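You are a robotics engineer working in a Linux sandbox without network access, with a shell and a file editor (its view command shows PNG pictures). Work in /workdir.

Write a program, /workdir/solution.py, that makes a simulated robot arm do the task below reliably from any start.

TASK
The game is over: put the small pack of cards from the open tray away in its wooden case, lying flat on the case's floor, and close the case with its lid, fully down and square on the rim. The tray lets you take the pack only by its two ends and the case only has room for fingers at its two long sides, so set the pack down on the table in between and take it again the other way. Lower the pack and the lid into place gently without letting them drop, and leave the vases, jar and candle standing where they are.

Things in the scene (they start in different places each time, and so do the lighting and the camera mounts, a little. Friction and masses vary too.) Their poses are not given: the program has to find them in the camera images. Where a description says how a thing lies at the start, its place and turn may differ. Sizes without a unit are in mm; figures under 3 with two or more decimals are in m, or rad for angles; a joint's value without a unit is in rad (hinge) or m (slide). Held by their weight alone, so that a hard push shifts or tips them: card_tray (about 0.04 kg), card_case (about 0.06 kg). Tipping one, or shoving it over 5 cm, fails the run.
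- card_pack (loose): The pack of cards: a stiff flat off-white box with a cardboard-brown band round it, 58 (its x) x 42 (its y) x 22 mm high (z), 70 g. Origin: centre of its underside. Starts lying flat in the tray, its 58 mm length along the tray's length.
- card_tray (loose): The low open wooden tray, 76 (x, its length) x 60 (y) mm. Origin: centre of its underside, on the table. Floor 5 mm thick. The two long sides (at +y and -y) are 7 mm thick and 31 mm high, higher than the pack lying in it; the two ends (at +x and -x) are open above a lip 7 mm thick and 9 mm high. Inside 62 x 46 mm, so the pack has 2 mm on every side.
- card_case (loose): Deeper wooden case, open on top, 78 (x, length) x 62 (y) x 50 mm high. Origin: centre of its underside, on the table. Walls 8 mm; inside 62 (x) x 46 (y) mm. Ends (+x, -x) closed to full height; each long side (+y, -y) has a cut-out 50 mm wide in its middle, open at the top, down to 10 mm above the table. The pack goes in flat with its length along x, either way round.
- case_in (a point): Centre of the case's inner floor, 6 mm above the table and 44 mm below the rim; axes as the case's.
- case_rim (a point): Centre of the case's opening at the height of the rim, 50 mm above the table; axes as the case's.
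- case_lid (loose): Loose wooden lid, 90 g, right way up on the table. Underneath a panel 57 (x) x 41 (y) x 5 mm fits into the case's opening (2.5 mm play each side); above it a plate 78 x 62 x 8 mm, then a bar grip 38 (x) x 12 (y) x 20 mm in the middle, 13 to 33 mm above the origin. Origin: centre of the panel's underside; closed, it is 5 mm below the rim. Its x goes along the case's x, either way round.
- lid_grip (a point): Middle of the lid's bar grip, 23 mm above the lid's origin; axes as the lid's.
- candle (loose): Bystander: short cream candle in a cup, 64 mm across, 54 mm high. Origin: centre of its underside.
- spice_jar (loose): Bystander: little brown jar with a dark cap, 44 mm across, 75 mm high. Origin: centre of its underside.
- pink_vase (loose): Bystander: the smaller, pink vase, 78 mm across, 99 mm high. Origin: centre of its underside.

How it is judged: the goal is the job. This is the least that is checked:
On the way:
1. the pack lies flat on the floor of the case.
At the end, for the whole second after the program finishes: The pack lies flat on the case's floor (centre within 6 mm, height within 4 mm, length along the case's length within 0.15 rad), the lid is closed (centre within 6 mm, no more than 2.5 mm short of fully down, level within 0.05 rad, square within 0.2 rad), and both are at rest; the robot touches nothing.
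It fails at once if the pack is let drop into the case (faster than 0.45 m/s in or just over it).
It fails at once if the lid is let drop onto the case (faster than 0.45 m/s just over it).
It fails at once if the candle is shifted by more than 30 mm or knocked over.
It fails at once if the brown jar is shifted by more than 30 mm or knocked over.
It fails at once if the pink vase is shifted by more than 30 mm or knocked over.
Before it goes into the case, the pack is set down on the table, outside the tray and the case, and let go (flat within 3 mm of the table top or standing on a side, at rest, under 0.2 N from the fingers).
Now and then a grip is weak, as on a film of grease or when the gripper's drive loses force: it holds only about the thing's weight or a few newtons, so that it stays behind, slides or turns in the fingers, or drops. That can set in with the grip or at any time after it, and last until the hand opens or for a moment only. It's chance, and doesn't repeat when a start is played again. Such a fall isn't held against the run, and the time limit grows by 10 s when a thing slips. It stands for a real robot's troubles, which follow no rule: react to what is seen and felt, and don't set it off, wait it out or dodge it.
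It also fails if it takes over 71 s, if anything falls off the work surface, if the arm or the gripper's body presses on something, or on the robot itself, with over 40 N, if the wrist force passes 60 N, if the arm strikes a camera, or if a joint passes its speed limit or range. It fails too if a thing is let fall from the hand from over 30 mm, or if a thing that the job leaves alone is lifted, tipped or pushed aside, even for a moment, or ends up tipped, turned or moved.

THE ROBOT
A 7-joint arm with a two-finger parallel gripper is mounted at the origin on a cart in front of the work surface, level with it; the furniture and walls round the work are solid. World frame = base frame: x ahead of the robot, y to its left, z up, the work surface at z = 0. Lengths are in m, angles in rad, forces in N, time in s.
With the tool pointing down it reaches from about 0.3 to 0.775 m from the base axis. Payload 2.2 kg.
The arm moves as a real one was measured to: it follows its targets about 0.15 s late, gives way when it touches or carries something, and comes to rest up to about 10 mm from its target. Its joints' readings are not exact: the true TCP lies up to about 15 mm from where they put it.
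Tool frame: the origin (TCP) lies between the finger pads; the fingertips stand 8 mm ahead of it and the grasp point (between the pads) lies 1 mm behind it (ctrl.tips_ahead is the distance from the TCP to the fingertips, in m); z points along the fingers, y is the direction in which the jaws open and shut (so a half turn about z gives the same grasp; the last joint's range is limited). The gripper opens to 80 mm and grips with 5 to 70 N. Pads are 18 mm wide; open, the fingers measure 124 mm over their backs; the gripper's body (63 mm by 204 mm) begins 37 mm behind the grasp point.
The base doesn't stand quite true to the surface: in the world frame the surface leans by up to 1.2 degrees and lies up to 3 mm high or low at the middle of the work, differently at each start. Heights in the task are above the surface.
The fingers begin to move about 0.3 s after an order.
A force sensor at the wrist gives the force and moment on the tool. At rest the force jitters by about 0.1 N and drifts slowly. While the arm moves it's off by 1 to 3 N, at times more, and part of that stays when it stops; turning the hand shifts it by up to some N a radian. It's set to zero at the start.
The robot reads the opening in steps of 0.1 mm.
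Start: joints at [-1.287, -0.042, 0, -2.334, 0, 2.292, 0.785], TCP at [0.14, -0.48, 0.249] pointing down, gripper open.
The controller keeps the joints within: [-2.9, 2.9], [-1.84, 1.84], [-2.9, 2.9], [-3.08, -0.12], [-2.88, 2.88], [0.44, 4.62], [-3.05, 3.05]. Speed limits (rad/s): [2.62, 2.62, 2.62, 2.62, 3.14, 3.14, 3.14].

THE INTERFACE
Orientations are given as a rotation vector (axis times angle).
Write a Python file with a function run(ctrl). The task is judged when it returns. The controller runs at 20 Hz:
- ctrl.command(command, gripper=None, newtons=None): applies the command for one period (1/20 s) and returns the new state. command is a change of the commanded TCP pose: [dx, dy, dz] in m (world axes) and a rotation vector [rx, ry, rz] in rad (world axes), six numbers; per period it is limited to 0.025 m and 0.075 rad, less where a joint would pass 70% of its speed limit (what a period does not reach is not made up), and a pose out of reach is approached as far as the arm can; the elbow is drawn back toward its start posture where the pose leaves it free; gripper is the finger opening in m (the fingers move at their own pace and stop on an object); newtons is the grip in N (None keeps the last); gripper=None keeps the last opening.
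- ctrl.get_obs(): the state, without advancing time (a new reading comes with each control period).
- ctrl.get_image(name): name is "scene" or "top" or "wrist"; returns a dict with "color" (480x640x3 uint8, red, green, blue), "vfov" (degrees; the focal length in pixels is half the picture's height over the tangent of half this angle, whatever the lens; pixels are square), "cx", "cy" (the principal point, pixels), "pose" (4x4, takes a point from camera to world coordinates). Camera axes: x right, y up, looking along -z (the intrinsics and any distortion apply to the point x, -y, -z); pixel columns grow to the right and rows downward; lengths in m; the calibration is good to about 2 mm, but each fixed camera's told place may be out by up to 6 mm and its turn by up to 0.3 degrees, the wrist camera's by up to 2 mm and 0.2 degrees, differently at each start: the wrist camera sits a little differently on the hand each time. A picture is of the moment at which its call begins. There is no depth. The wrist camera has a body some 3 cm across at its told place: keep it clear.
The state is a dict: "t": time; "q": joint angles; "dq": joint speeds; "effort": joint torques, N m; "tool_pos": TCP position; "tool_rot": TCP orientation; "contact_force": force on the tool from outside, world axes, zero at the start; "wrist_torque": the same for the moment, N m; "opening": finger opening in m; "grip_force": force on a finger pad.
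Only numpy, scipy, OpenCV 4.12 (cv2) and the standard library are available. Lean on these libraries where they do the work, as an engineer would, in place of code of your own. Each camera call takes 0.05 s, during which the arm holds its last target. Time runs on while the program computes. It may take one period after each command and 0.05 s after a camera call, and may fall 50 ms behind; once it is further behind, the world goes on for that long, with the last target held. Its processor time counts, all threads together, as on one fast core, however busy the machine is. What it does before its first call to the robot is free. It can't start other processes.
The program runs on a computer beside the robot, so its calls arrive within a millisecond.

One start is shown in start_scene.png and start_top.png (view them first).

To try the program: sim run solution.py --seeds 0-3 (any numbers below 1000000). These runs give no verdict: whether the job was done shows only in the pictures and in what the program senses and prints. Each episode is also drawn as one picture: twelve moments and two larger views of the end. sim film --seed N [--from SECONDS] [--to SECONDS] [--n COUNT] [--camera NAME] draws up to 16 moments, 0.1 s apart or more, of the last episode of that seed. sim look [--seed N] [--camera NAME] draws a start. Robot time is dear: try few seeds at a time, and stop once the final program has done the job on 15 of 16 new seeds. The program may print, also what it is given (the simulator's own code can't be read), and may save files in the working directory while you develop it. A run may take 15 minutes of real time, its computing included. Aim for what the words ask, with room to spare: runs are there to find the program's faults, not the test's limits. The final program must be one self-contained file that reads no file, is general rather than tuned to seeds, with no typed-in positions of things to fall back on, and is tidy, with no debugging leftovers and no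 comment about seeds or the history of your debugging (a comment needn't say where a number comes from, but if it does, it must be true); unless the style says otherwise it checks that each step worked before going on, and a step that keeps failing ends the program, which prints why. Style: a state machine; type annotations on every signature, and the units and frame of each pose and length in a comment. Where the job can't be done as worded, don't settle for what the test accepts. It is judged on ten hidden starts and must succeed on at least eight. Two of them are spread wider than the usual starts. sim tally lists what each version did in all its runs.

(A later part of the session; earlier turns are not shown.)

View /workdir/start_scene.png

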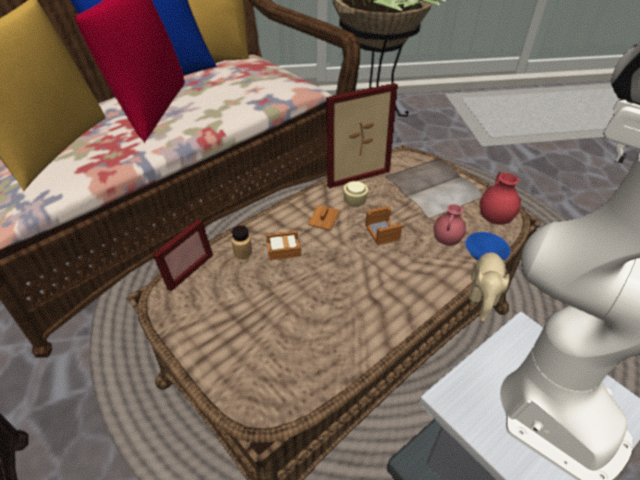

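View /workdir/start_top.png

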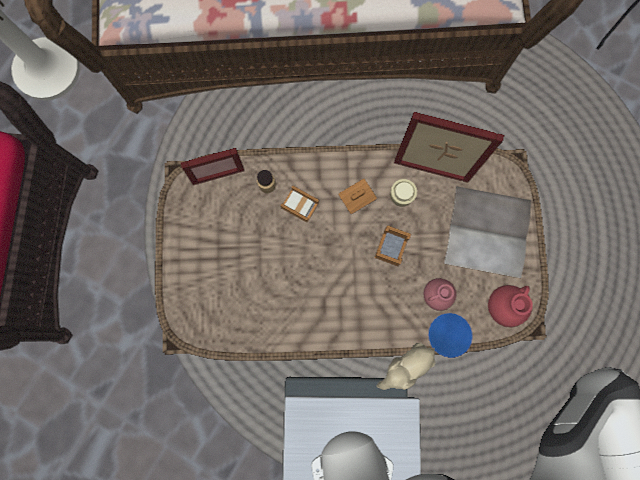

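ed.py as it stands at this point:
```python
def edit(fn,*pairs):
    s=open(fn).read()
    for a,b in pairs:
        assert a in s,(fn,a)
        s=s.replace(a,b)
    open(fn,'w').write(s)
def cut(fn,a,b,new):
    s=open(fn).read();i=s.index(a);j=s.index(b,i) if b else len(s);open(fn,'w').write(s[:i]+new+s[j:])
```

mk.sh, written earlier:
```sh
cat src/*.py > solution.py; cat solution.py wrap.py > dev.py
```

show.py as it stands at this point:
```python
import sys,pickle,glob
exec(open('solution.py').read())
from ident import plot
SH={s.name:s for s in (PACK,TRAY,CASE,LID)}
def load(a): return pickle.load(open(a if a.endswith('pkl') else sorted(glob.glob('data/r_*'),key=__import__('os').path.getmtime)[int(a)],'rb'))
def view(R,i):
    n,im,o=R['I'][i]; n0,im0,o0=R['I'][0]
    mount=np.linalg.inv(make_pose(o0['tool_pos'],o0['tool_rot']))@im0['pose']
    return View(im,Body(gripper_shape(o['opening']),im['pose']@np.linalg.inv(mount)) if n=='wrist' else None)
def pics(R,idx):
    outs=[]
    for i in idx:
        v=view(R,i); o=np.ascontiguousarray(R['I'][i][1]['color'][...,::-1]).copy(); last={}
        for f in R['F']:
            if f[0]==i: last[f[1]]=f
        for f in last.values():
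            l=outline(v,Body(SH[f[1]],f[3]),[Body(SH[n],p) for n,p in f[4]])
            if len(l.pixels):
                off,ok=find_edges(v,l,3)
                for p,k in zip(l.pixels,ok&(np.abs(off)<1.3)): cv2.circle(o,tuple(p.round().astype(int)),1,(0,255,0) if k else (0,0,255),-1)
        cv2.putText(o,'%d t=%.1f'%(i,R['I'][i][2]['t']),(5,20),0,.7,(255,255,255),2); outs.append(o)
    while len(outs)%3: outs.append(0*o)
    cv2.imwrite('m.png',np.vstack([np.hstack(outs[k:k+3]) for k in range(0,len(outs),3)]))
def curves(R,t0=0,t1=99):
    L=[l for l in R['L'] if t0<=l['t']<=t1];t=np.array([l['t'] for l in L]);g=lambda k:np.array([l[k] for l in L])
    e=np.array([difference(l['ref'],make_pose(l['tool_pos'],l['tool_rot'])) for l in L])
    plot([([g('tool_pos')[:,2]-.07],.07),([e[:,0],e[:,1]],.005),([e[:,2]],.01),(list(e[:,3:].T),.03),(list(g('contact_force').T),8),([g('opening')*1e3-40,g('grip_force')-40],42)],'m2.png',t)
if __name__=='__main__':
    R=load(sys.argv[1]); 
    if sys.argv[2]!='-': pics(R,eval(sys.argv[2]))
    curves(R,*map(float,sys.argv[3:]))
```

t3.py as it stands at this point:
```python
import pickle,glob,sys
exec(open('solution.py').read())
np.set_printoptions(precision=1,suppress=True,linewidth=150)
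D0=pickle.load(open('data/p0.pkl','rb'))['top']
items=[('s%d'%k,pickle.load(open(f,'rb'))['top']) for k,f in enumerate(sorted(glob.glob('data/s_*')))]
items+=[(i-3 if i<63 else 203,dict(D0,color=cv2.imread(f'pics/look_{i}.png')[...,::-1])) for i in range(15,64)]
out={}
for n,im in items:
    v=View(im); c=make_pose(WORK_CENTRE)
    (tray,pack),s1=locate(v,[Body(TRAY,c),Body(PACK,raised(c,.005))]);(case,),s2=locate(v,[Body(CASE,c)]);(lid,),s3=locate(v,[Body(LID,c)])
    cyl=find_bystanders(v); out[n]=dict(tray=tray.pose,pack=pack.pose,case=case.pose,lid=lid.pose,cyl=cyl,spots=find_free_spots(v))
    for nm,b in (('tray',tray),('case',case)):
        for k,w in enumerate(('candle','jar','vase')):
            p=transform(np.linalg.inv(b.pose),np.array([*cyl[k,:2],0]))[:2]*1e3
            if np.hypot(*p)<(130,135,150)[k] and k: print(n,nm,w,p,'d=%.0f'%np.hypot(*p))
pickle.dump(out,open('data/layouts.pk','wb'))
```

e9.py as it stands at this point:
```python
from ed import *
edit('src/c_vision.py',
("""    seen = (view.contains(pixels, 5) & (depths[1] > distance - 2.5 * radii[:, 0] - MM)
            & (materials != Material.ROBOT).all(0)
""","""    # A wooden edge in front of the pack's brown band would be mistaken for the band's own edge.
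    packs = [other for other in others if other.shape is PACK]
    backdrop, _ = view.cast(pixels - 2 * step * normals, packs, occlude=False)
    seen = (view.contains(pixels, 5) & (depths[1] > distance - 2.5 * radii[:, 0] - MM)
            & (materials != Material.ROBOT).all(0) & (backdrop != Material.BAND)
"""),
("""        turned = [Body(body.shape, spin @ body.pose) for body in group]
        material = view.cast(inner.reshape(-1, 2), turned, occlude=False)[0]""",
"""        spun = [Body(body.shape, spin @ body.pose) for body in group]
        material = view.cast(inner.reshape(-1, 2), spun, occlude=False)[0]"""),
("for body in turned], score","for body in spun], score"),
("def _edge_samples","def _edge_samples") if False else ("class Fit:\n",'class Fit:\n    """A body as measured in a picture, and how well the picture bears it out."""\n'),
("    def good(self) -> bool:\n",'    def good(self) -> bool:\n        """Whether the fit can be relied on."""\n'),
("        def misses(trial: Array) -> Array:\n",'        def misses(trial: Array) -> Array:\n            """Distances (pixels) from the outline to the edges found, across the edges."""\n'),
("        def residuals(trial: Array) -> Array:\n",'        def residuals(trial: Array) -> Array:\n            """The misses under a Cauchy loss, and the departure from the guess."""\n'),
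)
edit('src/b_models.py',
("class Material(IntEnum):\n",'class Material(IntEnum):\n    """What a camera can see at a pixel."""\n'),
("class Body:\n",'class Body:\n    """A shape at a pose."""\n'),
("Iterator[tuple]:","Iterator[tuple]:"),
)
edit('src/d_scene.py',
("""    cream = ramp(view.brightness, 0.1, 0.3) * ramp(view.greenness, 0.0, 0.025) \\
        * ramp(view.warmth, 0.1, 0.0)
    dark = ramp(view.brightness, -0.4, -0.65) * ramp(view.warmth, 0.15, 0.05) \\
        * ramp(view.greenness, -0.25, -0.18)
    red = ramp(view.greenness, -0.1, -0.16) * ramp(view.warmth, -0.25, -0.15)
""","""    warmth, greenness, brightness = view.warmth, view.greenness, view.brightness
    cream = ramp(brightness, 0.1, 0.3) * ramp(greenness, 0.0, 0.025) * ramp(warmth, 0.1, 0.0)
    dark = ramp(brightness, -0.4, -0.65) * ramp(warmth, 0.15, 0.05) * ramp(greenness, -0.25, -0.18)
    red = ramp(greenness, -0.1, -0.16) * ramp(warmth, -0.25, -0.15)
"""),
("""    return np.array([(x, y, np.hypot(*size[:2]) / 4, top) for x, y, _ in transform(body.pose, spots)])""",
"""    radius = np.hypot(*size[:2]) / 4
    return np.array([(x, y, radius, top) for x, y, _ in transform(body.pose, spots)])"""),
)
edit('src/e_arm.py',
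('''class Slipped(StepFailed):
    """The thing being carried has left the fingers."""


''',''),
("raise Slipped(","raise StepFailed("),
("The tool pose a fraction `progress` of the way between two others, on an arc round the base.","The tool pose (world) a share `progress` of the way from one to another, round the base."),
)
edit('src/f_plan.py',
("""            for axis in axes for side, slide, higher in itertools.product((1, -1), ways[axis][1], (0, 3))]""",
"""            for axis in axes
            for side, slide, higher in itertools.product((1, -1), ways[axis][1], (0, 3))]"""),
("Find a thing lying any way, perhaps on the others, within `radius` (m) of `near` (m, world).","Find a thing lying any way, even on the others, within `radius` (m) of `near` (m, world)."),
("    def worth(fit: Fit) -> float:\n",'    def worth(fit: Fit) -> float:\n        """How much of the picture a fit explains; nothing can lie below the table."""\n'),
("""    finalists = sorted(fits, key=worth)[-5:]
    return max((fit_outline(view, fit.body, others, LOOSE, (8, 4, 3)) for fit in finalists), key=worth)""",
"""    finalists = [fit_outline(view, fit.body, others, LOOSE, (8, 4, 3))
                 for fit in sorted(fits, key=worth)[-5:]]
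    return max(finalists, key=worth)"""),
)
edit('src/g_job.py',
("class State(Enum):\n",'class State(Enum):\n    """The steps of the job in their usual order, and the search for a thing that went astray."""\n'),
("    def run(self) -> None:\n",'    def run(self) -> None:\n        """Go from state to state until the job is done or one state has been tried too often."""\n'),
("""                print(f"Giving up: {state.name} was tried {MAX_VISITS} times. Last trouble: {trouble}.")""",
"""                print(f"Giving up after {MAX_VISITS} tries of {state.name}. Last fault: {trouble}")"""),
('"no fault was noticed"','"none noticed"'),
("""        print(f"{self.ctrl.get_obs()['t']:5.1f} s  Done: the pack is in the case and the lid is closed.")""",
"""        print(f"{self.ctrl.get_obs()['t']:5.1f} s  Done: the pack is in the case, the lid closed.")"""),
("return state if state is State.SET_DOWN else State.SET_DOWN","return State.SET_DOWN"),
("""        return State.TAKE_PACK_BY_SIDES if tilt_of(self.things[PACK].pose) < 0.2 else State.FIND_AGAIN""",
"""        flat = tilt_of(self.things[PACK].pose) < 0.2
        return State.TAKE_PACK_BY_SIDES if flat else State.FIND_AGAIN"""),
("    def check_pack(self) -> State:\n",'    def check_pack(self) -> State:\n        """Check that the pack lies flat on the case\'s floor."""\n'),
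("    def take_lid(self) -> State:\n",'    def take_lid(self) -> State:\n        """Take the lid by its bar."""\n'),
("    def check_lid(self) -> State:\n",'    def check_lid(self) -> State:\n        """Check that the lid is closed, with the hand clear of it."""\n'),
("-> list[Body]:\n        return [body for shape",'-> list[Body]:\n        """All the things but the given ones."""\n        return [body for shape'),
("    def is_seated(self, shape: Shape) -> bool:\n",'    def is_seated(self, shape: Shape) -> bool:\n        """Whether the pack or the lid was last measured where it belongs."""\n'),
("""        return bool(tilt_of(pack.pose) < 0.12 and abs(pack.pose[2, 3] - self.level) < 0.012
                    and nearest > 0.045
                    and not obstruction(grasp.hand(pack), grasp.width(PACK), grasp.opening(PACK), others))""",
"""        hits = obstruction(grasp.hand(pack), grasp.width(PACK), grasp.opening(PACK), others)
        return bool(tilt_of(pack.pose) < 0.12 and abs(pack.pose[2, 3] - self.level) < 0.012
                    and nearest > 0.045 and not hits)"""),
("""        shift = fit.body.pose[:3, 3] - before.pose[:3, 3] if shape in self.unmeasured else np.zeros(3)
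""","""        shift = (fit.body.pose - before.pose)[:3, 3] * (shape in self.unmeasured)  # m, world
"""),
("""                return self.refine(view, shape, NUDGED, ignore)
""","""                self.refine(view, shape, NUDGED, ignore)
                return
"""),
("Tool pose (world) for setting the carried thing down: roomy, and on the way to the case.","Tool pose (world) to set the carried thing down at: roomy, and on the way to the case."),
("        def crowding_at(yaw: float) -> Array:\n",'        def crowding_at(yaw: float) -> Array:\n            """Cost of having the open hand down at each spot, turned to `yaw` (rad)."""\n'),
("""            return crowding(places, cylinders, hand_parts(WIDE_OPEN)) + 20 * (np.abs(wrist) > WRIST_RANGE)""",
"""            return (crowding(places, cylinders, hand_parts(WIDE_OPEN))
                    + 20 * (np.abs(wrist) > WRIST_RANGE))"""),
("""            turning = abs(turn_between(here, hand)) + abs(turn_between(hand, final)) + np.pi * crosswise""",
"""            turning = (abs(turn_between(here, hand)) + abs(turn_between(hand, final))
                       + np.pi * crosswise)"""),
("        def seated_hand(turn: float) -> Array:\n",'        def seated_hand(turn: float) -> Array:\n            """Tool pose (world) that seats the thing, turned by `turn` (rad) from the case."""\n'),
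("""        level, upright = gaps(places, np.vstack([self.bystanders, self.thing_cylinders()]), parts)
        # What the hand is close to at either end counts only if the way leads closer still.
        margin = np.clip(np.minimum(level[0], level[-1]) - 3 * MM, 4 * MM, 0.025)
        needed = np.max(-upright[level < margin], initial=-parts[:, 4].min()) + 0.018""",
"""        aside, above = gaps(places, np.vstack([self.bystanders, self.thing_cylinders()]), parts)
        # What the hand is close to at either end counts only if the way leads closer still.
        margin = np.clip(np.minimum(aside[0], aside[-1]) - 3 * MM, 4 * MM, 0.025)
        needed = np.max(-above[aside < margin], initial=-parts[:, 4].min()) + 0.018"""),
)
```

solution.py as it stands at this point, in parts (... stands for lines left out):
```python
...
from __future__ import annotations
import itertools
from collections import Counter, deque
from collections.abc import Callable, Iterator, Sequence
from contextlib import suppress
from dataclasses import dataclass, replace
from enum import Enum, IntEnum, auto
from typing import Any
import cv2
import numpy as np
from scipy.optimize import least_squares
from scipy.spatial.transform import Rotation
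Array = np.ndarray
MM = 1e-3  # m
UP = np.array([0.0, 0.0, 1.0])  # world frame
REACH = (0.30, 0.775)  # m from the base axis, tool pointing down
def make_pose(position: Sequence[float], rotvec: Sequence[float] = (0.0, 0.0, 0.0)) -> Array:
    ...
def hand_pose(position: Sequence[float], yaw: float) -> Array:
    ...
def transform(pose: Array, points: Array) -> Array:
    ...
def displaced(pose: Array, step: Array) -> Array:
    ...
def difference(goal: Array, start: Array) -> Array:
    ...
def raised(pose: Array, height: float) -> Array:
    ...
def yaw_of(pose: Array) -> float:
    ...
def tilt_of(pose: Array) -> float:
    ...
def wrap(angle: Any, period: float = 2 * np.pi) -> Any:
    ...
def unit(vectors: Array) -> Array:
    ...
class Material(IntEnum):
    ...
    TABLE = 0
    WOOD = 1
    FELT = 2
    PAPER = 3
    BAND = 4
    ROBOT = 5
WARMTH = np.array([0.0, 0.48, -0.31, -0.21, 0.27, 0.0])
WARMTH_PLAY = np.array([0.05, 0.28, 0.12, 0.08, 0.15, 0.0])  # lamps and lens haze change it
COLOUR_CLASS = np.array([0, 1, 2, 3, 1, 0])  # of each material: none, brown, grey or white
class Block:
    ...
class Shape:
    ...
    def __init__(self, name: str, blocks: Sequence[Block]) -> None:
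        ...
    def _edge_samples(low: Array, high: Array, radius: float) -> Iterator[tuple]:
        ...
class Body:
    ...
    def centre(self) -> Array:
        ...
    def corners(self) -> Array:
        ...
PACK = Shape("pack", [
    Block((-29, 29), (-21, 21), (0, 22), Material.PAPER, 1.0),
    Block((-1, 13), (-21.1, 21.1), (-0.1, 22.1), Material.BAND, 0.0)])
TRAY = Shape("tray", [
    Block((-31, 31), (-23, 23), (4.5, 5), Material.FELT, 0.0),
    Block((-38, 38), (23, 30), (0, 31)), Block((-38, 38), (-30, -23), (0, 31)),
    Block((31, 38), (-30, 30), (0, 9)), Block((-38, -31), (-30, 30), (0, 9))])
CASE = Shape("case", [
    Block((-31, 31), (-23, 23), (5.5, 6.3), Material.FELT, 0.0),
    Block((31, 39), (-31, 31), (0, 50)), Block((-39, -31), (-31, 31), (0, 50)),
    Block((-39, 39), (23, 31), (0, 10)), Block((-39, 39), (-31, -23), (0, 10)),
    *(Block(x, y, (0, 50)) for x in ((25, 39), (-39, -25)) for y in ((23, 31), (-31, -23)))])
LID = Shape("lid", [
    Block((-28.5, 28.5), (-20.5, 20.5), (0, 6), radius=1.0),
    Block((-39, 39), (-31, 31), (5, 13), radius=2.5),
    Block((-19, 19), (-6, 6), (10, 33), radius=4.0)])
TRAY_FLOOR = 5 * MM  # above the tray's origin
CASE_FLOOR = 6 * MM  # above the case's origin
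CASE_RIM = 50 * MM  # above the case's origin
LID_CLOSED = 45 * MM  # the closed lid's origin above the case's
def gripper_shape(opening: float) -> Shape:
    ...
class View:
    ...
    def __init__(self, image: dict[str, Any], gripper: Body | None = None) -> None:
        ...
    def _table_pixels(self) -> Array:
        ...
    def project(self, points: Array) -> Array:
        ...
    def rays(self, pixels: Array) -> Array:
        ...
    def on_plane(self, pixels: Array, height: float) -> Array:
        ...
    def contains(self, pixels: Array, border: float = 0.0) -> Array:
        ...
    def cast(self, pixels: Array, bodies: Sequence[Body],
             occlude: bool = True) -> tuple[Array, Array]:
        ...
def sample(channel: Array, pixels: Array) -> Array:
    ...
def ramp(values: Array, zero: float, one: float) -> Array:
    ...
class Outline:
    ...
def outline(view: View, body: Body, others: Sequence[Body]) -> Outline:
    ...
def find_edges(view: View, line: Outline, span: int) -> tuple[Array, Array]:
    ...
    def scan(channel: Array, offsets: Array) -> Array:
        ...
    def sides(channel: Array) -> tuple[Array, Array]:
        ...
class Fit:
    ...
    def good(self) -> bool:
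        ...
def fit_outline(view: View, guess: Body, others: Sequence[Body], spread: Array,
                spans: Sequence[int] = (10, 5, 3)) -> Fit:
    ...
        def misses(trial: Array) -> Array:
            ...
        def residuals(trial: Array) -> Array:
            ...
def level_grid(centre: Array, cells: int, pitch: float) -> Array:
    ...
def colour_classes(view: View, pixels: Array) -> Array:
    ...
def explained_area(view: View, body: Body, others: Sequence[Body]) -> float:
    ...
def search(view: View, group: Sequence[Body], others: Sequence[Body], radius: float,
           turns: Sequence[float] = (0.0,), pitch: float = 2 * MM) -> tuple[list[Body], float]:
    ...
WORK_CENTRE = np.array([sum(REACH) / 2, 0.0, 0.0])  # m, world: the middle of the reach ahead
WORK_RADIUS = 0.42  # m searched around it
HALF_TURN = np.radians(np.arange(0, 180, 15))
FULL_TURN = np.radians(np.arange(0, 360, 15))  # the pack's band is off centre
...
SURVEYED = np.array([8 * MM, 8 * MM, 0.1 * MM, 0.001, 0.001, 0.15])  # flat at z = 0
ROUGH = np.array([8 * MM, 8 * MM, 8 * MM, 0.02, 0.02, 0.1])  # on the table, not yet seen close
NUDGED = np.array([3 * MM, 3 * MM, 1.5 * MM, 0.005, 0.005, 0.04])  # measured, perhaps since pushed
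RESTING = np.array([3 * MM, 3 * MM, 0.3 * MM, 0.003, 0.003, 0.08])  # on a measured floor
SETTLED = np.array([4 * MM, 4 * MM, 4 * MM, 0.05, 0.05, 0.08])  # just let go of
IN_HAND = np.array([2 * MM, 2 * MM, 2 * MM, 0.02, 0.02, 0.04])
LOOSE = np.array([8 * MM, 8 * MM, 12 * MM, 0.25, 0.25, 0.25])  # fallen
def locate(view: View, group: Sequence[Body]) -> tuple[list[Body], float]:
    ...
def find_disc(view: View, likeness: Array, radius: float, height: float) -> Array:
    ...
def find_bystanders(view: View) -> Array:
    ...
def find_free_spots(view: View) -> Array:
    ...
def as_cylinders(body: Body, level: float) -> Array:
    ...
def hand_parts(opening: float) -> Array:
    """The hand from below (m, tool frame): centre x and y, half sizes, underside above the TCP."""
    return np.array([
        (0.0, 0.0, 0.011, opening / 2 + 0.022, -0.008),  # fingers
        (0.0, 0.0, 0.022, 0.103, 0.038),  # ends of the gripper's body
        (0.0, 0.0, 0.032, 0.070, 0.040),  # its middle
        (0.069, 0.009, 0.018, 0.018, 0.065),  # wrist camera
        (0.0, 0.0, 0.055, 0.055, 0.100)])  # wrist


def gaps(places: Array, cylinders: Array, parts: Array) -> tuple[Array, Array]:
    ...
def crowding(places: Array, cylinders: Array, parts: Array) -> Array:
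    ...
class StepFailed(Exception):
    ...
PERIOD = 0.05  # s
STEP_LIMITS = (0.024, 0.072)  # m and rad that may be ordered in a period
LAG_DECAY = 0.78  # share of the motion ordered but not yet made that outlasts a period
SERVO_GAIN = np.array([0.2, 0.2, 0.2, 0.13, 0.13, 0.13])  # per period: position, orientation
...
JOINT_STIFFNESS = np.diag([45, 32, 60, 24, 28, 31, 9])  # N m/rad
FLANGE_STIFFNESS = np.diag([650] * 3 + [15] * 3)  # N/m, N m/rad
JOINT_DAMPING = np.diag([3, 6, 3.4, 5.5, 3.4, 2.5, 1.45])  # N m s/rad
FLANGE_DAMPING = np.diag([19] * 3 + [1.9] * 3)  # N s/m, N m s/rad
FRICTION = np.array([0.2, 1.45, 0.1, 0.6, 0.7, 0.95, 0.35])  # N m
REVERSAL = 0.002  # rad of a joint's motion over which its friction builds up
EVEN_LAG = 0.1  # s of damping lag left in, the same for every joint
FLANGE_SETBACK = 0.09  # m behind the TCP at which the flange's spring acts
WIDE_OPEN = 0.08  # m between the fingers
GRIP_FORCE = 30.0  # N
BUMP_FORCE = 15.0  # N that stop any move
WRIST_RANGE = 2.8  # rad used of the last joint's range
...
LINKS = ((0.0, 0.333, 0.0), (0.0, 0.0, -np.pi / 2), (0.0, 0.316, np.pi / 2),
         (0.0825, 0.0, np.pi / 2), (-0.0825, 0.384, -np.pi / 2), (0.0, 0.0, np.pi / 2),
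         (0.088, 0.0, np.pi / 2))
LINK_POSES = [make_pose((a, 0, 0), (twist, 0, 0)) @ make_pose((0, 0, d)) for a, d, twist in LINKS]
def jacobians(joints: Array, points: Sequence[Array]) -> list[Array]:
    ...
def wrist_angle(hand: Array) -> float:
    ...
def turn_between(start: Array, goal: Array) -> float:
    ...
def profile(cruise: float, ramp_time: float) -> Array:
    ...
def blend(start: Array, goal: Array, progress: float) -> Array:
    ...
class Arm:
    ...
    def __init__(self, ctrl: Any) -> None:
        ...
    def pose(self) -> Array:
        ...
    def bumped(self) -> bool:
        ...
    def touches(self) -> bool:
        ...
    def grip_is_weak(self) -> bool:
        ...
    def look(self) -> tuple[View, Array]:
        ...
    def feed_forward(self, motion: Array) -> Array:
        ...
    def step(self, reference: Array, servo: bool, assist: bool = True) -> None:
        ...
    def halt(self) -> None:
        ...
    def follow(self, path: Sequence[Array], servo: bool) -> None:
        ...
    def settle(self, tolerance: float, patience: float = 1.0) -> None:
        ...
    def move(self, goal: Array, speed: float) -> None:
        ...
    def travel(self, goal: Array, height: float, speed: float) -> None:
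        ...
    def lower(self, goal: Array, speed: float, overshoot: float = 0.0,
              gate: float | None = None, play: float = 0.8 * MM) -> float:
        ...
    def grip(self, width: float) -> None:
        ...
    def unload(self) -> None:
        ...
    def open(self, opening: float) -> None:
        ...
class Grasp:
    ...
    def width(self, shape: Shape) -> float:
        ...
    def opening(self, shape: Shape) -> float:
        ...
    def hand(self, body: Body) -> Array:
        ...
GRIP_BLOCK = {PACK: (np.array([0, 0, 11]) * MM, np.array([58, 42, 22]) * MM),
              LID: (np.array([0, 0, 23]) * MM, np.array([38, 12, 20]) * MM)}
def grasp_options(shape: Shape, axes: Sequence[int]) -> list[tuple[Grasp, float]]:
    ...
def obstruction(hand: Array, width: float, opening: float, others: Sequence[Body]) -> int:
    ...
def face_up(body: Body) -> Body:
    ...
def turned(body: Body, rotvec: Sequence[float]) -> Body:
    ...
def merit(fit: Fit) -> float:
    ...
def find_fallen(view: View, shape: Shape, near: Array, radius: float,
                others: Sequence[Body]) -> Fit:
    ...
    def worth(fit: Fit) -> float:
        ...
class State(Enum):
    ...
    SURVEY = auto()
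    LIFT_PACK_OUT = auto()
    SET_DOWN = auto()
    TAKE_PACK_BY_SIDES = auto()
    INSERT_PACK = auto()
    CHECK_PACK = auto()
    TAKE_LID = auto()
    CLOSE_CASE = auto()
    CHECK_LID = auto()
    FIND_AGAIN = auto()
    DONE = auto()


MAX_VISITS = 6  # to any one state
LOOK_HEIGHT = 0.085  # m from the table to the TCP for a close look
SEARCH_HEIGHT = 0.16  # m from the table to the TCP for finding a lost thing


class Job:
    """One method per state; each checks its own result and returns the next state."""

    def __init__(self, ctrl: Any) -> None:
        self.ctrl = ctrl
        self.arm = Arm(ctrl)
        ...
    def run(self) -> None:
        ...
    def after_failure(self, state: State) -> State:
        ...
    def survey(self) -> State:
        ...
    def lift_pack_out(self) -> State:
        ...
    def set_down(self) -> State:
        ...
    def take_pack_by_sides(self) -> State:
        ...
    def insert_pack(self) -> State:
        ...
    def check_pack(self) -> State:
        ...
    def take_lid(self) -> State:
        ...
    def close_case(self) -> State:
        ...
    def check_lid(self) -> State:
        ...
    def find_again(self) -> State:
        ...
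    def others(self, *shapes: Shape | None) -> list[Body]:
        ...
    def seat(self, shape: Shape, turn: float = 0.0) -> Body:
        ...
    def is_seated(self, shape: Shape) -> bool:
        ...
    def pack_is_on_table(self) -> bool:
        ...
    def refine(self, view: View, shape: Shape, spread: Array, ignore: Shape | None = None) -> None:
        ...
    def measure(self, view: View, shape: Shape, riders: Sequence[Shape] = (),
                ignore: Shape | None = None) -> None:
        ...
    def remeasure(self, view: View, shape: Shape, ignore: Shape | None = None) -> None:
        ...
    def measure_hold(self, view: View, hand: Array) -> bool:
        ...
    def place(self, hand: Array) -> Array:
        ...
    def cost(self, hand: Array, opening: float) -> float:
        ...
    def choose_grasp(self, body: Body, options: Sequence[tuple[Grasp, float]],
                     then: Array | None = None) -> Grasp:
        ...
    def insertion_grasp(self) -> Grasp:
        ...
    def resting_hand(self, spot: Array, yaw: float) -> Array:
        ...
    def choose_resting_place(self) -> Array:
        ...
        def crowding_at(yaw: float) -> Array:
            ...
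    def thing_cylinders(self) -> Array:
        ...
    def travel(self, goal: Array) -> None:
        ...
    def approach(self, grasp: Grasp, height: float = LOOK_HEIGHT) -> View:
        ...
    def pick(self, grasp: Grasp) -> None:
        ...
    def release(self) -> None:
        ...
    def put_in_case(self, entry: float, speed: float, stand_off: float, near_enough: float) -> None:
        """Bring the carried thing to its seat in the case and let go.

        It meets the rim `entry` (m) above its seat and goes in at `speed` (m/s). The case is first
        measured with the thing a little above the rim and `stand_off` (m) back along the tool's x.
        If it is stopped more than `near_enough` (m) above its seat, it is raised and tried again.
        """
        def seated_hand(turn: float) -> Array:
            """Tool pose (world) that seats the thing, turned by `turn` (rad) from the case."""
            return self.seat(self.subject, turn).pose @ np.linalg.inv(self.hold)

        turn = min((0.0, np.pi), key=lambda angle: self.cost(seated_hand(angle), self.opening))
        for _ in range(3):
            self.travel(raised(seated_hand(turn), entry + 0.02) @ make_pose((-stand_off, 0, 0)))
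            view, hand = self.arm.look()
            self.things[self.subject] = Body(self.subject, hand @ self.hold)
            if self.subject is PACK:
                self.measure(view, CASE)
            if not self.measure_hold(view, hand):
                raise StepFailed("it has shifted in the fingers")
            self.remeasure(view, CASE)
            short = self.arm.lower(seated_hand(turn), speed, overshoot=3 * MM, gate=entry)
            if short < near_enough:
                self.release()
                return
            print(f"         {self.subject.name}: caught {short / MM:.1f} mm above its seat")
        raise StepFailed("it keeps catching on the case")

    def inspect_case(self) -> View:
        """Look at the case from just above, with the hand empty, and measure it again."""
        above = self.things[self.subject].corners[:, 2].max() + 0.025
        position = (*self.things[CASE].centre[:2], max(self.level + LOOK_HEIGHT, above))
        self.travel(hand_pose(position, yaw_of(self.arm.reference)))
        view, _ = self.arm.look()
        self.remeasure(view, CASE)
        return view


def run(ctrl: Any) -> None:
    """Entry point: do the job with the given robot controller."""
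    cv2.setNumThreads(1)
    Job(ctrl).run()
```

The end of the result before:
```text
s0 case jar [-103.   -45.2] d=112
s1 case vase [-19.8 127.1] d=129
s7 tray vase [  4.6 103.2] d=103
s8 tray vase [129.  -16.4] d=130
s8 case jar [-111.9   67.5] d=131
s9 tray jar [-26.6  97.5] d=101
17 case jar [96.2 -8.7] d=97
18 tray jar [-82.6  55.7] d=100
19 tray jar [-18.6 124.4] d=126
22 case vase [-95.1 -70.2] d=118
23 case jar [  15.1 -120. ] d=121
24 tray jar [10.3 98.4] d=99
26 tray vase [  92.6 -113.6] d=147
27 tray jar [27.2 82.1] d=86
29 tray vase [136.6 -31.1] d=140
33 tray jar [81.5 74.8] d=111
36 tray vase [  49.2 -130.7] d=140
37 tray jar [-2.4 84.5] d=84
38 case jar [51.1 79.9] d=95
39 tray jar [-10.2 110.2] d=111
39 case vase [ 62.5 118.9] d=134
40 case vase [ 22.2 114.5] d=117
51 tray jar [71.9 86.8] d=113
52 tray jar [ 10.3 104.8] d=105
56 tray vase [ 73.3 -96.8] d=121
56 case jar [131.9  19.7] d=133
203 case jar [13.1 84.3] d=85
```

```bash
cd /workdir && cat dev.py > diag.py && cat >> diag.py <<'X'
QUIET=False
class Stop(Exception): pass
def _af(self,state): raise Stop
Job.after_failure=_af
_r=run
def run(ctrl):
    try: _r(ctrl)
    except Stop: pass
X
sim run diag.py --seeds 203; python3 show.py -1 - 20 35
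```

View /workdir/m2.png

```text
seed 203: ran (36.06 s, 0.81 s of it while the program computed)
  peaks (forces smoothed over 0.04 s; joint_speed as a share of its limit): {'wrist_N': 6.16, 'joint_speed': 0.44}
  printed:
      0.1 s  SURVEY
      0.6 s  LIFT_PACK_OUT
                fit 2 tray [ 2.  -0.3  5.6] [-1.3 -1.2  0.7] 0.99 158
                fit 2 pack [0.9 0.8 0.1] [ 0.  -0.   0.3] 1.00 81
                grasp Grasp(axis=0, side=1, slide=0.0, lift=0.006) yaw -12 crowd 0.00
                lower: end 0.2  2.4s  maxlat 1.7  rot [ 0.  -0.1 -0.1] F [ 0.2 -0.   0.  -0.1]
                fit 3 pack [-1.  -0.3  0.3] [0.2 0.3 0.1] 0.99 79
      8.5 s  SET_DOWN
                fit 4 pack [-0.1 -0.1  0. ] [ 0.1 -0.1 -0. ] 0.98 93
                lower: end -0.2  1.7s  maxlat 2.4  rot [ 0.1 -0.6 -0.1] F [-0.4  2.3  3.2  2.8]
     14.3 s  TAKE_PACK_BY_SIDES
                fit 5 pack [-0.8  0.  -1.6] [-0.8 -1.8  0.1] 0.97 144
                grasp Grasp(axis=1, side=1, slide=-0.011, lift=0.006) yaw -3 crowd 0.00
                lower: end 0.2  2.0s  maxlat 0.6  rot [ 0.4  0.1 -0.1] F [-0.1 -0.2 -0.2  0. ]
                fit 6 pack [-0.4 -0.2  0.4] [0.3 0.2 0.8] 1.00 88
     20.1 s  INSERT_PACK
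                fit 7 case [ 0.1 -0.5 -0. ] [-0.7 -1.7  0.4] 0.94 137
                fit 7 pack [-0.  -0.  -0.1] [ 0.  0. -0.] 1.00 76
                fit 7 case [ 0. -0. -0.] [-0. -0.  0.] 0.94 137
                lower: end 19.3  2.8s  maxlat 0.8  rot [-0.   0.2 -0.2] F [-0.5 -0.7  6.7  1.9]
             pack: caught 19.3 mm above its seat
                fit 8 case [-1.7  0.3  0.1] [-0.1 -0.   0.5] 0.97 147
                fit 8 pack [-0.  0.  0.] [ 0.  0. -0.] 1.00 76
                fit 8 case [-0. -0.  0.] [ 0.  0. -0.] 0.97 147
                lower: end 19.1  3.2s  maxlat 2.2  rot [-0.1  0.2  0.1] F [-0.6 -0.4  5.6  2.3]
             pack: caught 19.1 mm above its seat
                fit 9 case [-0.9 -0.4 -0.1] [-0.2  0.   0.1] 0.99 139
                fit 9 pack [-0.  0. -0.] [ 0.  0. -0.] 1.00 76
                fit 9 case [-0. -0. -0.] [-0.  0. -0.] 0.99 139
                lower: end 19.6  3.1s  maxlat 1.5  rot [-0.1  0.2 -0.1] F [1.7 2.6 3.2 4.2]
             pack: caught 19.6 mm above its seat
             pack: it keeps catching on the case
    data/r_7240938833.pkl weak at []
seed 203 drawn, picture: /workdir/pics/film_40_203.png
1 run
```

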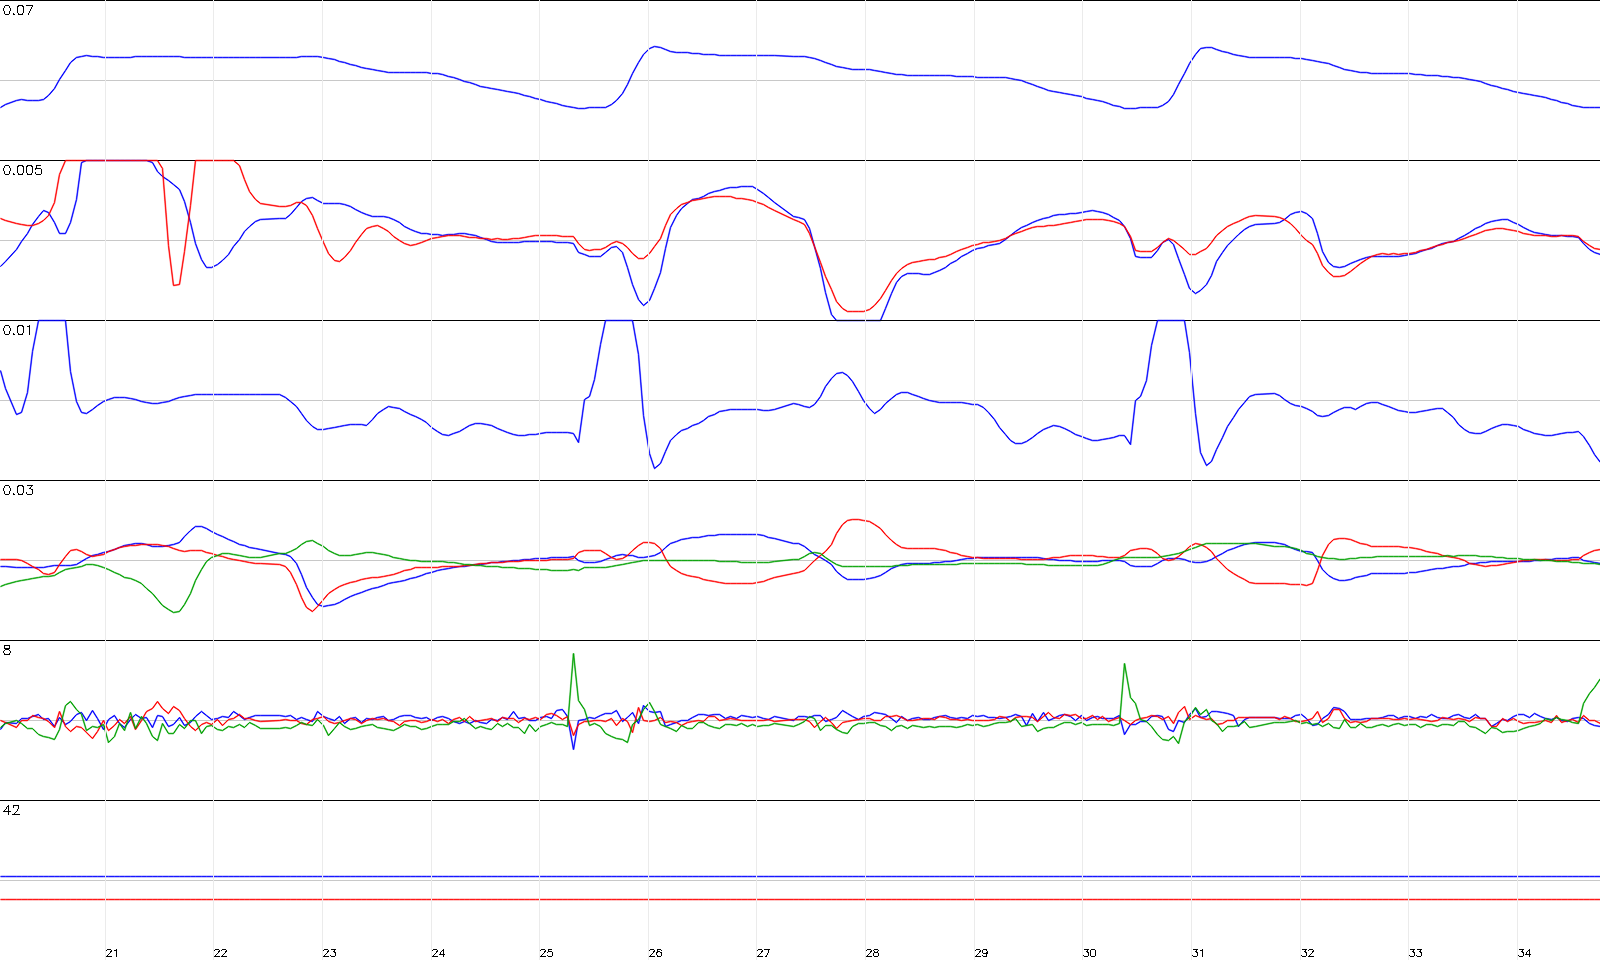

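```bash
cd /workdir && cat > a1.py <<'X'
exec(open('show.py').read().split("if __name__")[0])
np.set_printoptions(precision=3,suppress=True,linewidth=170)
R=load('data/r_7240938833.pkl'); L=R['L']
case=[f for f in R['F'] if f[1]=='case'][-1][3]
for k,l in enumerate(L):
    if l['contact_force'][2]>2.5 and l['t']>20:
        P=make_pose(l['tool_pos'],l['tool_rot']); Rm=P[:3,:3]
        F0=np.median([m['contact_force'] for m in L[k-10:k-2]],0); T0=np.median([m['wrist_torque'] for m in L[k-10:k-2]],0)
        F=Rm.T@(l['contact_force']-F0); T=Rm.T@(l['wrist_torque']-T0)
        print('%.2f'%l['t'],F,T,'y %.0f x %.0f'%(T[0]/F[2]*1e3,-T[1]/F[2]*1e3),'tcp in case',transform(np.linalg.inv(case),l['tool_pos'])*1e3, 'z above case origin %.1f'%((l['tool_pos'][2]-case[2,3])*1e3))
pics(R,[7,8,9])
X
python3 a1.py
cat > mc.py <<'X'
import pickle
exec(open('solution.py').read())
D=pickle.load(open('data/layouts.pk','rb')); K=list(D)
cnt=Counter()
for a in K:
  for b in K:
    for w,k,dmin in (('jar',1,.083),('vase',2,.102)):
      c=D[b]['cyl']; 
      if min(np.linalg.norm(D[a][n][:2,3]-c[k,:2]) for n in ('tray','case','lid'))<dmin: continue
      cyl=c[1:2] if w=='jar' else c[2:5]; cnt[w]+=1
      for nm,sh,ax,h in (('tray','pack',0,.005),('case','case',1,.006)):
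        body=Body(PACK,raised(D[a][nm],h))
        P=np.array([[*g.hand(body)[:3,3],yaw_of(g.hand(body))] for g,_ in grasp_options(PACK,(ax,))])
        l,u=gaps(P,cyl,hand_parts(.06)); room=np.maximum(l,u-.004).min((1,2)).max()
        cnt[w,nm,'<0']+=room<0; cnt[w,nm,'<-8']+=room<-.008;cnt[w,nm,'<5']+=room<.005
for k,v in cnt.items():
    if isinstance(k,tuple): print(k,'%.1f%%'%(100*v/cnt[k[0]]))
X
python3 mc.py
```

```text
25.31 [-2.803  2.065 -7.297] [ 0.471 -0.527 -0.153] y -65 x -72 tcp in case [-12.574   0.058  42.088] z above case origin 41.7
30.38 [-1.412  0.564 -6.111] [ 0.543 -0.218 -0.058] y -89 x -36 tcp in case [-11.33   -0.301  41.954] z above case origin 41.6
34.66 [-0.38   0.087 -2.715] [ 0.204 -0.123 -0.039] y -75 x -45 tcp in case [-8.779  0.56  42.37 ] z above case origin 42.1
34.71 [-0.561  0.114 -3.329] [ 0.232 -0.146 -0.047] y -70 x -44 tcp in case [-8.62   0.735 42.313] z above case origin 42.0
34.76 [-0.586  0.466 -4.181] [ 0.316 -0.163 -0.077] y -76 x -39 tcp in case [-8.525  0.812 42.21 ] z above case origin 41.9
('jar', 'tray', '<0') 0.8%
('jar', 'tray', '<-8') 0.5%
('jar', 'tray', '<5') 1.0%
('jar', 'case', '<0') 0.7%
('jar', 'case', '<-8') 0.4%
('jar', 'case', '<5') 1.0%
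('vase', 'tray', '<0') 1.7%
('vase', 'tray', '<-8') 1.3%
('vase', 'tray', '<5') 2.2%
('vase', 'case', '<0') 2.5%
('vase', 'case', '<-8') 1.5%
('vase', 'case', '<5') 3.1%
```

```bash
cd /workdir && sim tally | tail -2; for f in inj_B inj_C inj_F inj_H inj_D; do echo == $f; grep -E "INJECT|moved|fit [0-9]+ (case|tray)| s  [A-Z]" $f.log | cut -c1-110 | awk '{$1=$1};1' | tr '\n' ';' | cut -c1-1500; echo; done
```

```text
version 16, solution.py as it stands: 4 runs, on seeds 200-203; peak wrist force 6 N, highest fall 0 mm, largest shift of a thing to be left alone 4 mm
version 17, diag.py: 1 runs, on seeds 203; peak wrist force 6 N, highest fall 0 mm, largest shift of a thing to be left alone 2 mm
== inj_B
0.1 s SURVEY;0.6 s LIFT_PACK_OUT;8.9 s SET_DOWN;INJECT 9.2667;10.0 s FIND_AGAIN;13.5 s FIND_AGAIN;15.9 s LIFT_PACK_OUT;22.0 s SET_DOWN;27.7 s FIND_AGAIN;30.4 s TAKE_PACK_BY_SIDES;36.5 s INSERT_PACK;43.4 s CHECK_PACK;45.2 s TAKE_LID;51.2 s CLOSE_CASE;57.4 s CHECK_LID;58.6 s Done: the pack is in the case and the lid is closed.;

== inj_C
0.1 s SURVEY;0.6 s LIFT_PACK_OUT;8.5 s SET_DOWN;13.8 s TAKE_PACK_BY_SIDES;19.3 s INSERT_PACK;INJECT 20.3;21.0 s FIND_AGAIN;24.4 s LIFT_PACK_OUT;30.3 s SET_DOWN;35.8 s FIND_AGAIN;38.0 s TAKE_PACK_BY_SIDES;43.4 s INSERT_PACK;50.7 s CHECK_PACK;51.9 s TAKE_LID;57.9 s CLOSE_CASE;64.1 s CHECK_LID;65.2 s Done: the pack is in the case and the lid is closed.;

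== inj_F
0.1 s SURVEY;0.6 s LIFT_PACK_OUT;9.4 s SET_DOWN;14.7 s TAKE_PACK_BY_SIDES;20.3 s FIND_AGAIN;23.0 s TAKE_PACK_BY_SIDES;27.8 s INSERT_PACK;30.4 s SET_DOWN;35.5 s TAKE_PACK_BY_SIDES;39.7 s INSERT_PACK;46.5 s CHECK_PACK;48.0 s TAKE_LID;54.1 s CLOSE_CASE;INJECT 55.75;56.5 s FIND_AGAIN;60.1 s TAKE_LID;65.5 s SET_DOWN;71.0 s TAKE_LID;76.8 s CLOSE_CASE;81.8 s CHECK_LID;83.0 s Done: the pack is in the case and the lid is closed.;

== inj_H
0.1 s SURVEY;0.7 s LIFT_PACK_OUT;9.6 s SET_DOWN;14.8 s TAKE_PACK_BY_SIDES;20.6 s INSERT_PACK;28.5 s CHECK_PACK;30.3 s TAKE_LID;36.6 s CLOSE_CASE;INJECT 37.7083;38.4 s FIND_AGAIN;41.5 s TAKE_LID;46.8 s CLOSE_CASE;52.4 s CHECK_LID;53.5 s Done: the pack is in the case and the lid is closed.;

== inj_D
0.1 s SURVEY;0.6 s LIFT_PACK_OUT;8.7 s SET_DOWN;13.8 s TAKE_PACK_BY_SIDES;19.5 s INSERT_PACK;INJECT 20.7583;21.5 s FIND_AGAIN;25.4 s FIND_AGAIN;28.2 s LIFT_PACK_OUT;34.3 s SET_DOWN;40.4 s FIND_AGAIN;42.7 s TAKE_PACK_BY_SIDES;48.0 s INSERT_PACK;55.6 s CHECK_PACK;57.4 s TAKE_LID;64.2 s CLOSE_CASE;70.1 s CHECK_LID;71.2 s Done: the pack is in the case and the lid is closed.;
```

```bash
cd /workdir && cat > a2.py <<'X'
exec(open('show.py').read().split("if __name__")[0])
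np.set_printoptions(precision=1,suppress=True,linewidth=170)
R=load('data/r_7240938833.pkl')
case=[f for f in R['F'] if f[1]=='case'][1][3]; z=case[2,3]
G=level_grid(transform(case,np.array([.01,.05,0])),200,.0005)
outs=[sample(view(R,i).colour,view(R,i).project(G)).astype(np.uint8)[...,::-1] for i in (7,8,9)]
g=[cv2.cvtColor(o,cv2.COLOR_BGR2GRAY) for o in outs]
cv2.imwrite('m2.png',cv2.resize(np.hstack(outs+[np.dstack([g[0],g[2],g[2]])]),None,fx=1.2,fy=1.2))
for f in R['F']:
    if f[1]=='case': print(f[0],f[3][:3,3]*1e3,np.degrees(yaw_of(f[3])))
X
python3 a2.py
```

View /workdir/m2.png

```text
1 [588.5 311.1  -0. ] -2.7449538528421242
7 [598.6 298.3   3.9] -2.3405822489483485
7 [598.6 298.3   3.8] -2.338862819508082
8 [601.  298.6   4. ] -1.8846200564437505
8 [601.  298.6   4. ] -1.8861736413596726
9 [602.1 298.2   3.9] -1.742046884760775
9 [602.1 298.2   3.9] -1.7422599301074742
```

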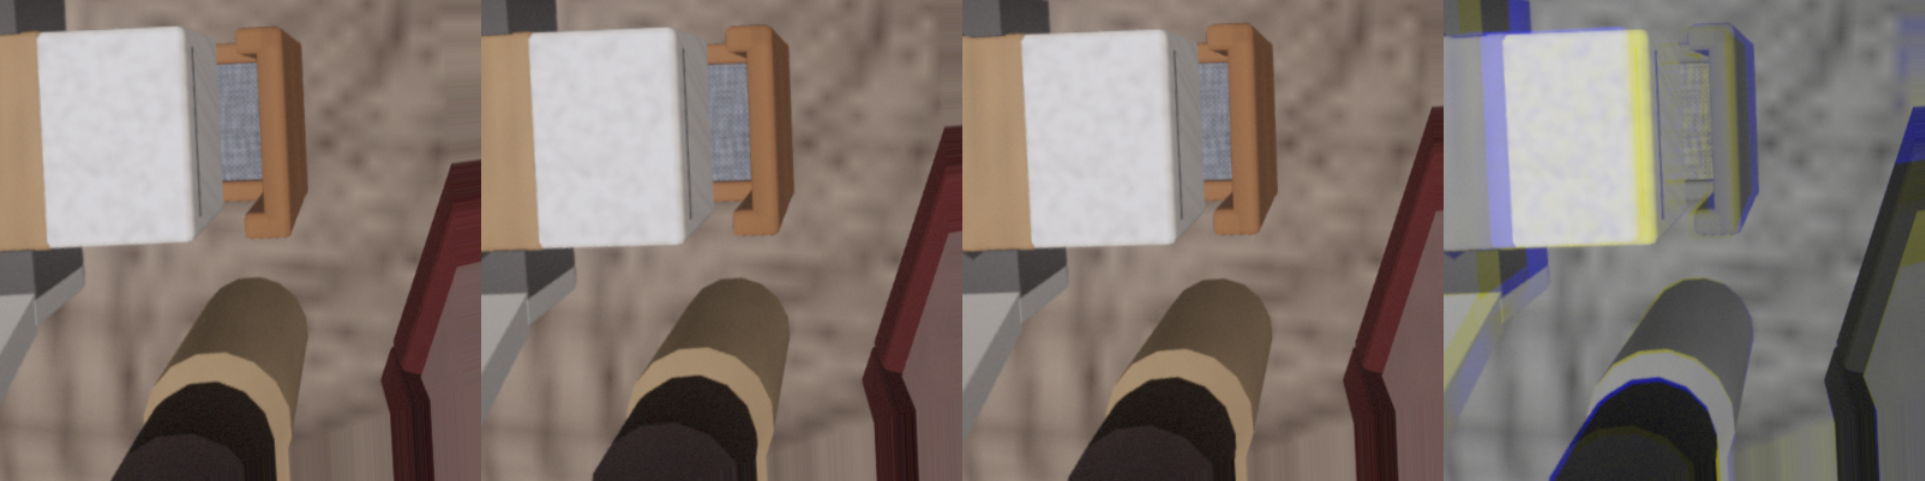

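```bash
cd /workdir && cat > e10.py <<'X'
from ed import *
edit('src/d_scene.py',
("(0.0, 0.0, 0.022, 0.103, 0.038),","(0.0, 0.0, 0.022, 0.103, 0.035),"),
("(0.0, 0.0, 0.032, 0.070, 0.040),","(0.0, 0.0, 0.032, 0.070, 0.037),"))
edit('src/g_job.py',
("""        for _ in range(3):
            self.travel(raised(seated_hand(turn), entry + 0.02) @ make_pose((-stand_off, 0, 0)))
            view, hand = self.arm.look()
""","""        back = make_pose((-stand_off, 0, 0))  # tool frame
        self.travel(raised(seated_hand(turn), entry + 0.02) @ back)
        for _ in range(3):
            view, hand = self.arm.look()
"""),
("""            short = self.arm.lower(seated_hand(turn), speed, overshoot=3 * MM, gate=entry)
""","""            if self.subject is PACK:
                self.make_room(seated_hand(turn), entry, speed)
            short = self.arm.lower(seated_hand(turn), speed, overshoot=3 * MM, gate=entry)
"""),
("""above its seat")
        raise StepFailed("it keeps catching on the case")
""","""above its seat")
            self.arm.move(raised(seated_hand(turn), entry + 0.02), 0.04)
            if stand_off:
                self.arm.move(self.arm.reference @ back, 0.04)
        raise StepFailed("it keeps catching on the case")

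    def make_room(self, seated: Array, entry: float, speed: float) -> None:
        \"\"\"Turn the case on the spot if a bystander leaves no room for the tool pose `seated` (world).

        The pack serves as a key: it is lowered at `speed` (m/s) a little way past the rim, which
        is `entry` (m) above its seat, and turned while the gripper is still above the bystander.
        \"\"\"
        aside, above = gaps(self.place(seated)[None], self.bystanders, hand_parts(self.opening))
        overlap = np.max(-above[aside < 3 * MM], initial=0.0)  # m
        case = self.things[CASE]

        def swung(angle: float) -> Array:
            \"\"\"The tool pose (world) after turning along with the case by `angle` (rad).\"\"\"
            return turned(case, angle * UP).pose @ np.linalg.inv(case.pose) @ seated

        angle = min(np.radians(np.arange(-50, 51, 5)),
                    key=lambda angle: self.cost(swung(angle), self.opening) + abs(angle))
        if overlap == 0 or angle == 0:
            return
        print(f"         no room for the gripper: turning the case by {angle:.2f} rad")
        height = min(overlap + 10 * MM, entry - 7 * MM)  # m above the seat
        if self.arm.lower(raised(seated, height), speed, gate=entry - height) > 3 * MM:
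            raise StepFailed("it does not go far enough into the case to turn it")
        self.arm.move(raised(swung(angle + np.sign(angle) * KEY_PLAY), height), 0.03)
        self.things[CASE] = turned(case, angle * UP)
"""),
("""SEARCH_HEIGHT = 0.16  # m from the table to the TCP for finding a lost thing
""","""SEARCH_HEIGHT = 0.16  # m from the table to the TCP for finding a lost thing
KEY_PLAY = 0.07  # rad by which the pack can turn in the case
"""))
X
python3 e10.py; sed -i 's/Turn the case on the spot if a bystander leaves no room for the tool pose `seated` (world)./Turn the case on the spot if a bystander is in the way of the tool pose `seated` (world)./' src/g_job.py; sh mk.sh; awk 'length>100{print FILENAME":"FNR": "length}' src/*.py
cat > t4.py <<'X'
import pickle
exec(open('solution.py').read())
D=pickle.load(open('data/layouts.pk','rb'))
class A: reference=hand_pose((.5,0,.1),0)
for n,d in D.items():
    J=Job.__new__(Job); J.arm=A(); J.level=0; J.bystanders=d['cyl']; J.subject=PACK; J.things={s:Body(s,d[s.name]) for s in (TRAY,PACK,CASE,LID)}
    g=J.choose_grasp(J.things[PACK],grasp_options(PACK,(0,1,2))); h=g.hand(J.things[PACK])
    a,u=gaps(J.place(h)[None],J.bystanders,hand_parts(.074)); ov=np.max(-u[a<3*MM],initial=0)
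    if ov>0:
        m=np.maximum(a,u)[0]; i,j=np.unravel_index(m.argmin(),m.shape); print(n,'TRAY',g,'overlap %.0f'%(ov*1e3),'part',i,'cyl',j,'room %.0f'%(m.min()*1e3))
    g=J.insertion_grasp(); J.opening=.058; seated=g.hand(J.seat(PACK)); J.arm.reference=seated; case=J.things[CASE]
    a,u=gaps(J.place(seated)[None],J.bystanders,hand_parts(.058)); ov=np.max(-u[a<3*MM],initial=0)
    sw=lambda x:turned(case,x*UP).pose@np.linalg.inv(case.pose)@seated
    if ov>0:
        ang=min(np.radians(np.arange(-50,51,5)),key=lambda x:J.cost(sw(x),.058)+abs(x))
        m=np.maximum(a,u)[0]; i,j=np.unravel_index(m.argmin(),m.shape)
        print(n,'case',g,'overlap %.0f'%(ov*1e3),'part',i,'cyl',j,'room %.0f'%(m.min()*1e3),'angle',np.degrees(ang),'room after %.0f'%(np.maximum(*gaps(J.place(sw(ang))[None],J.bystanders,hand_parts(.058))).min()*1e3))
X
python3 t4.py
```

```text
s1 case Grasp(axis=1, side=1, slide=0.0, lift=0.006) overlap 41 part 1 cyl 3 room -9 angle -25.0 room after 11
s8 TRAY Grasp(axis=0, side=1, slide=0.0, lift=0.006) overlap 28 part 1 cyl 3 room -7
23 case Grasp(axis=1, side=1, slide=0.0, lift=0.006) overlap 17 part 1 cyl 1 room -5 angle -20.0 room after 9
27 TRAY Grasp(axis=0, side=1, slide=0.0, lift=0.006) overlap 143 part 1 cyl 53 room -13
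29 TRAY Grasp(axis=0, side=1, slide=0.0, lift=0.006) overlap 28 part 1 cyl 3 room 2
40 case Grasp(axis=1, side=1, slide=0.011, lift=0.006) overlap 41 part 1 cyl 3 room -17 angle 25.0 room after 14
203 case Grasp(axis=1, side=-1, slide=-0.011, lift=0.006) overlap 17 part 1 cyl 1 room -17 angle 35.0 room after 10
```

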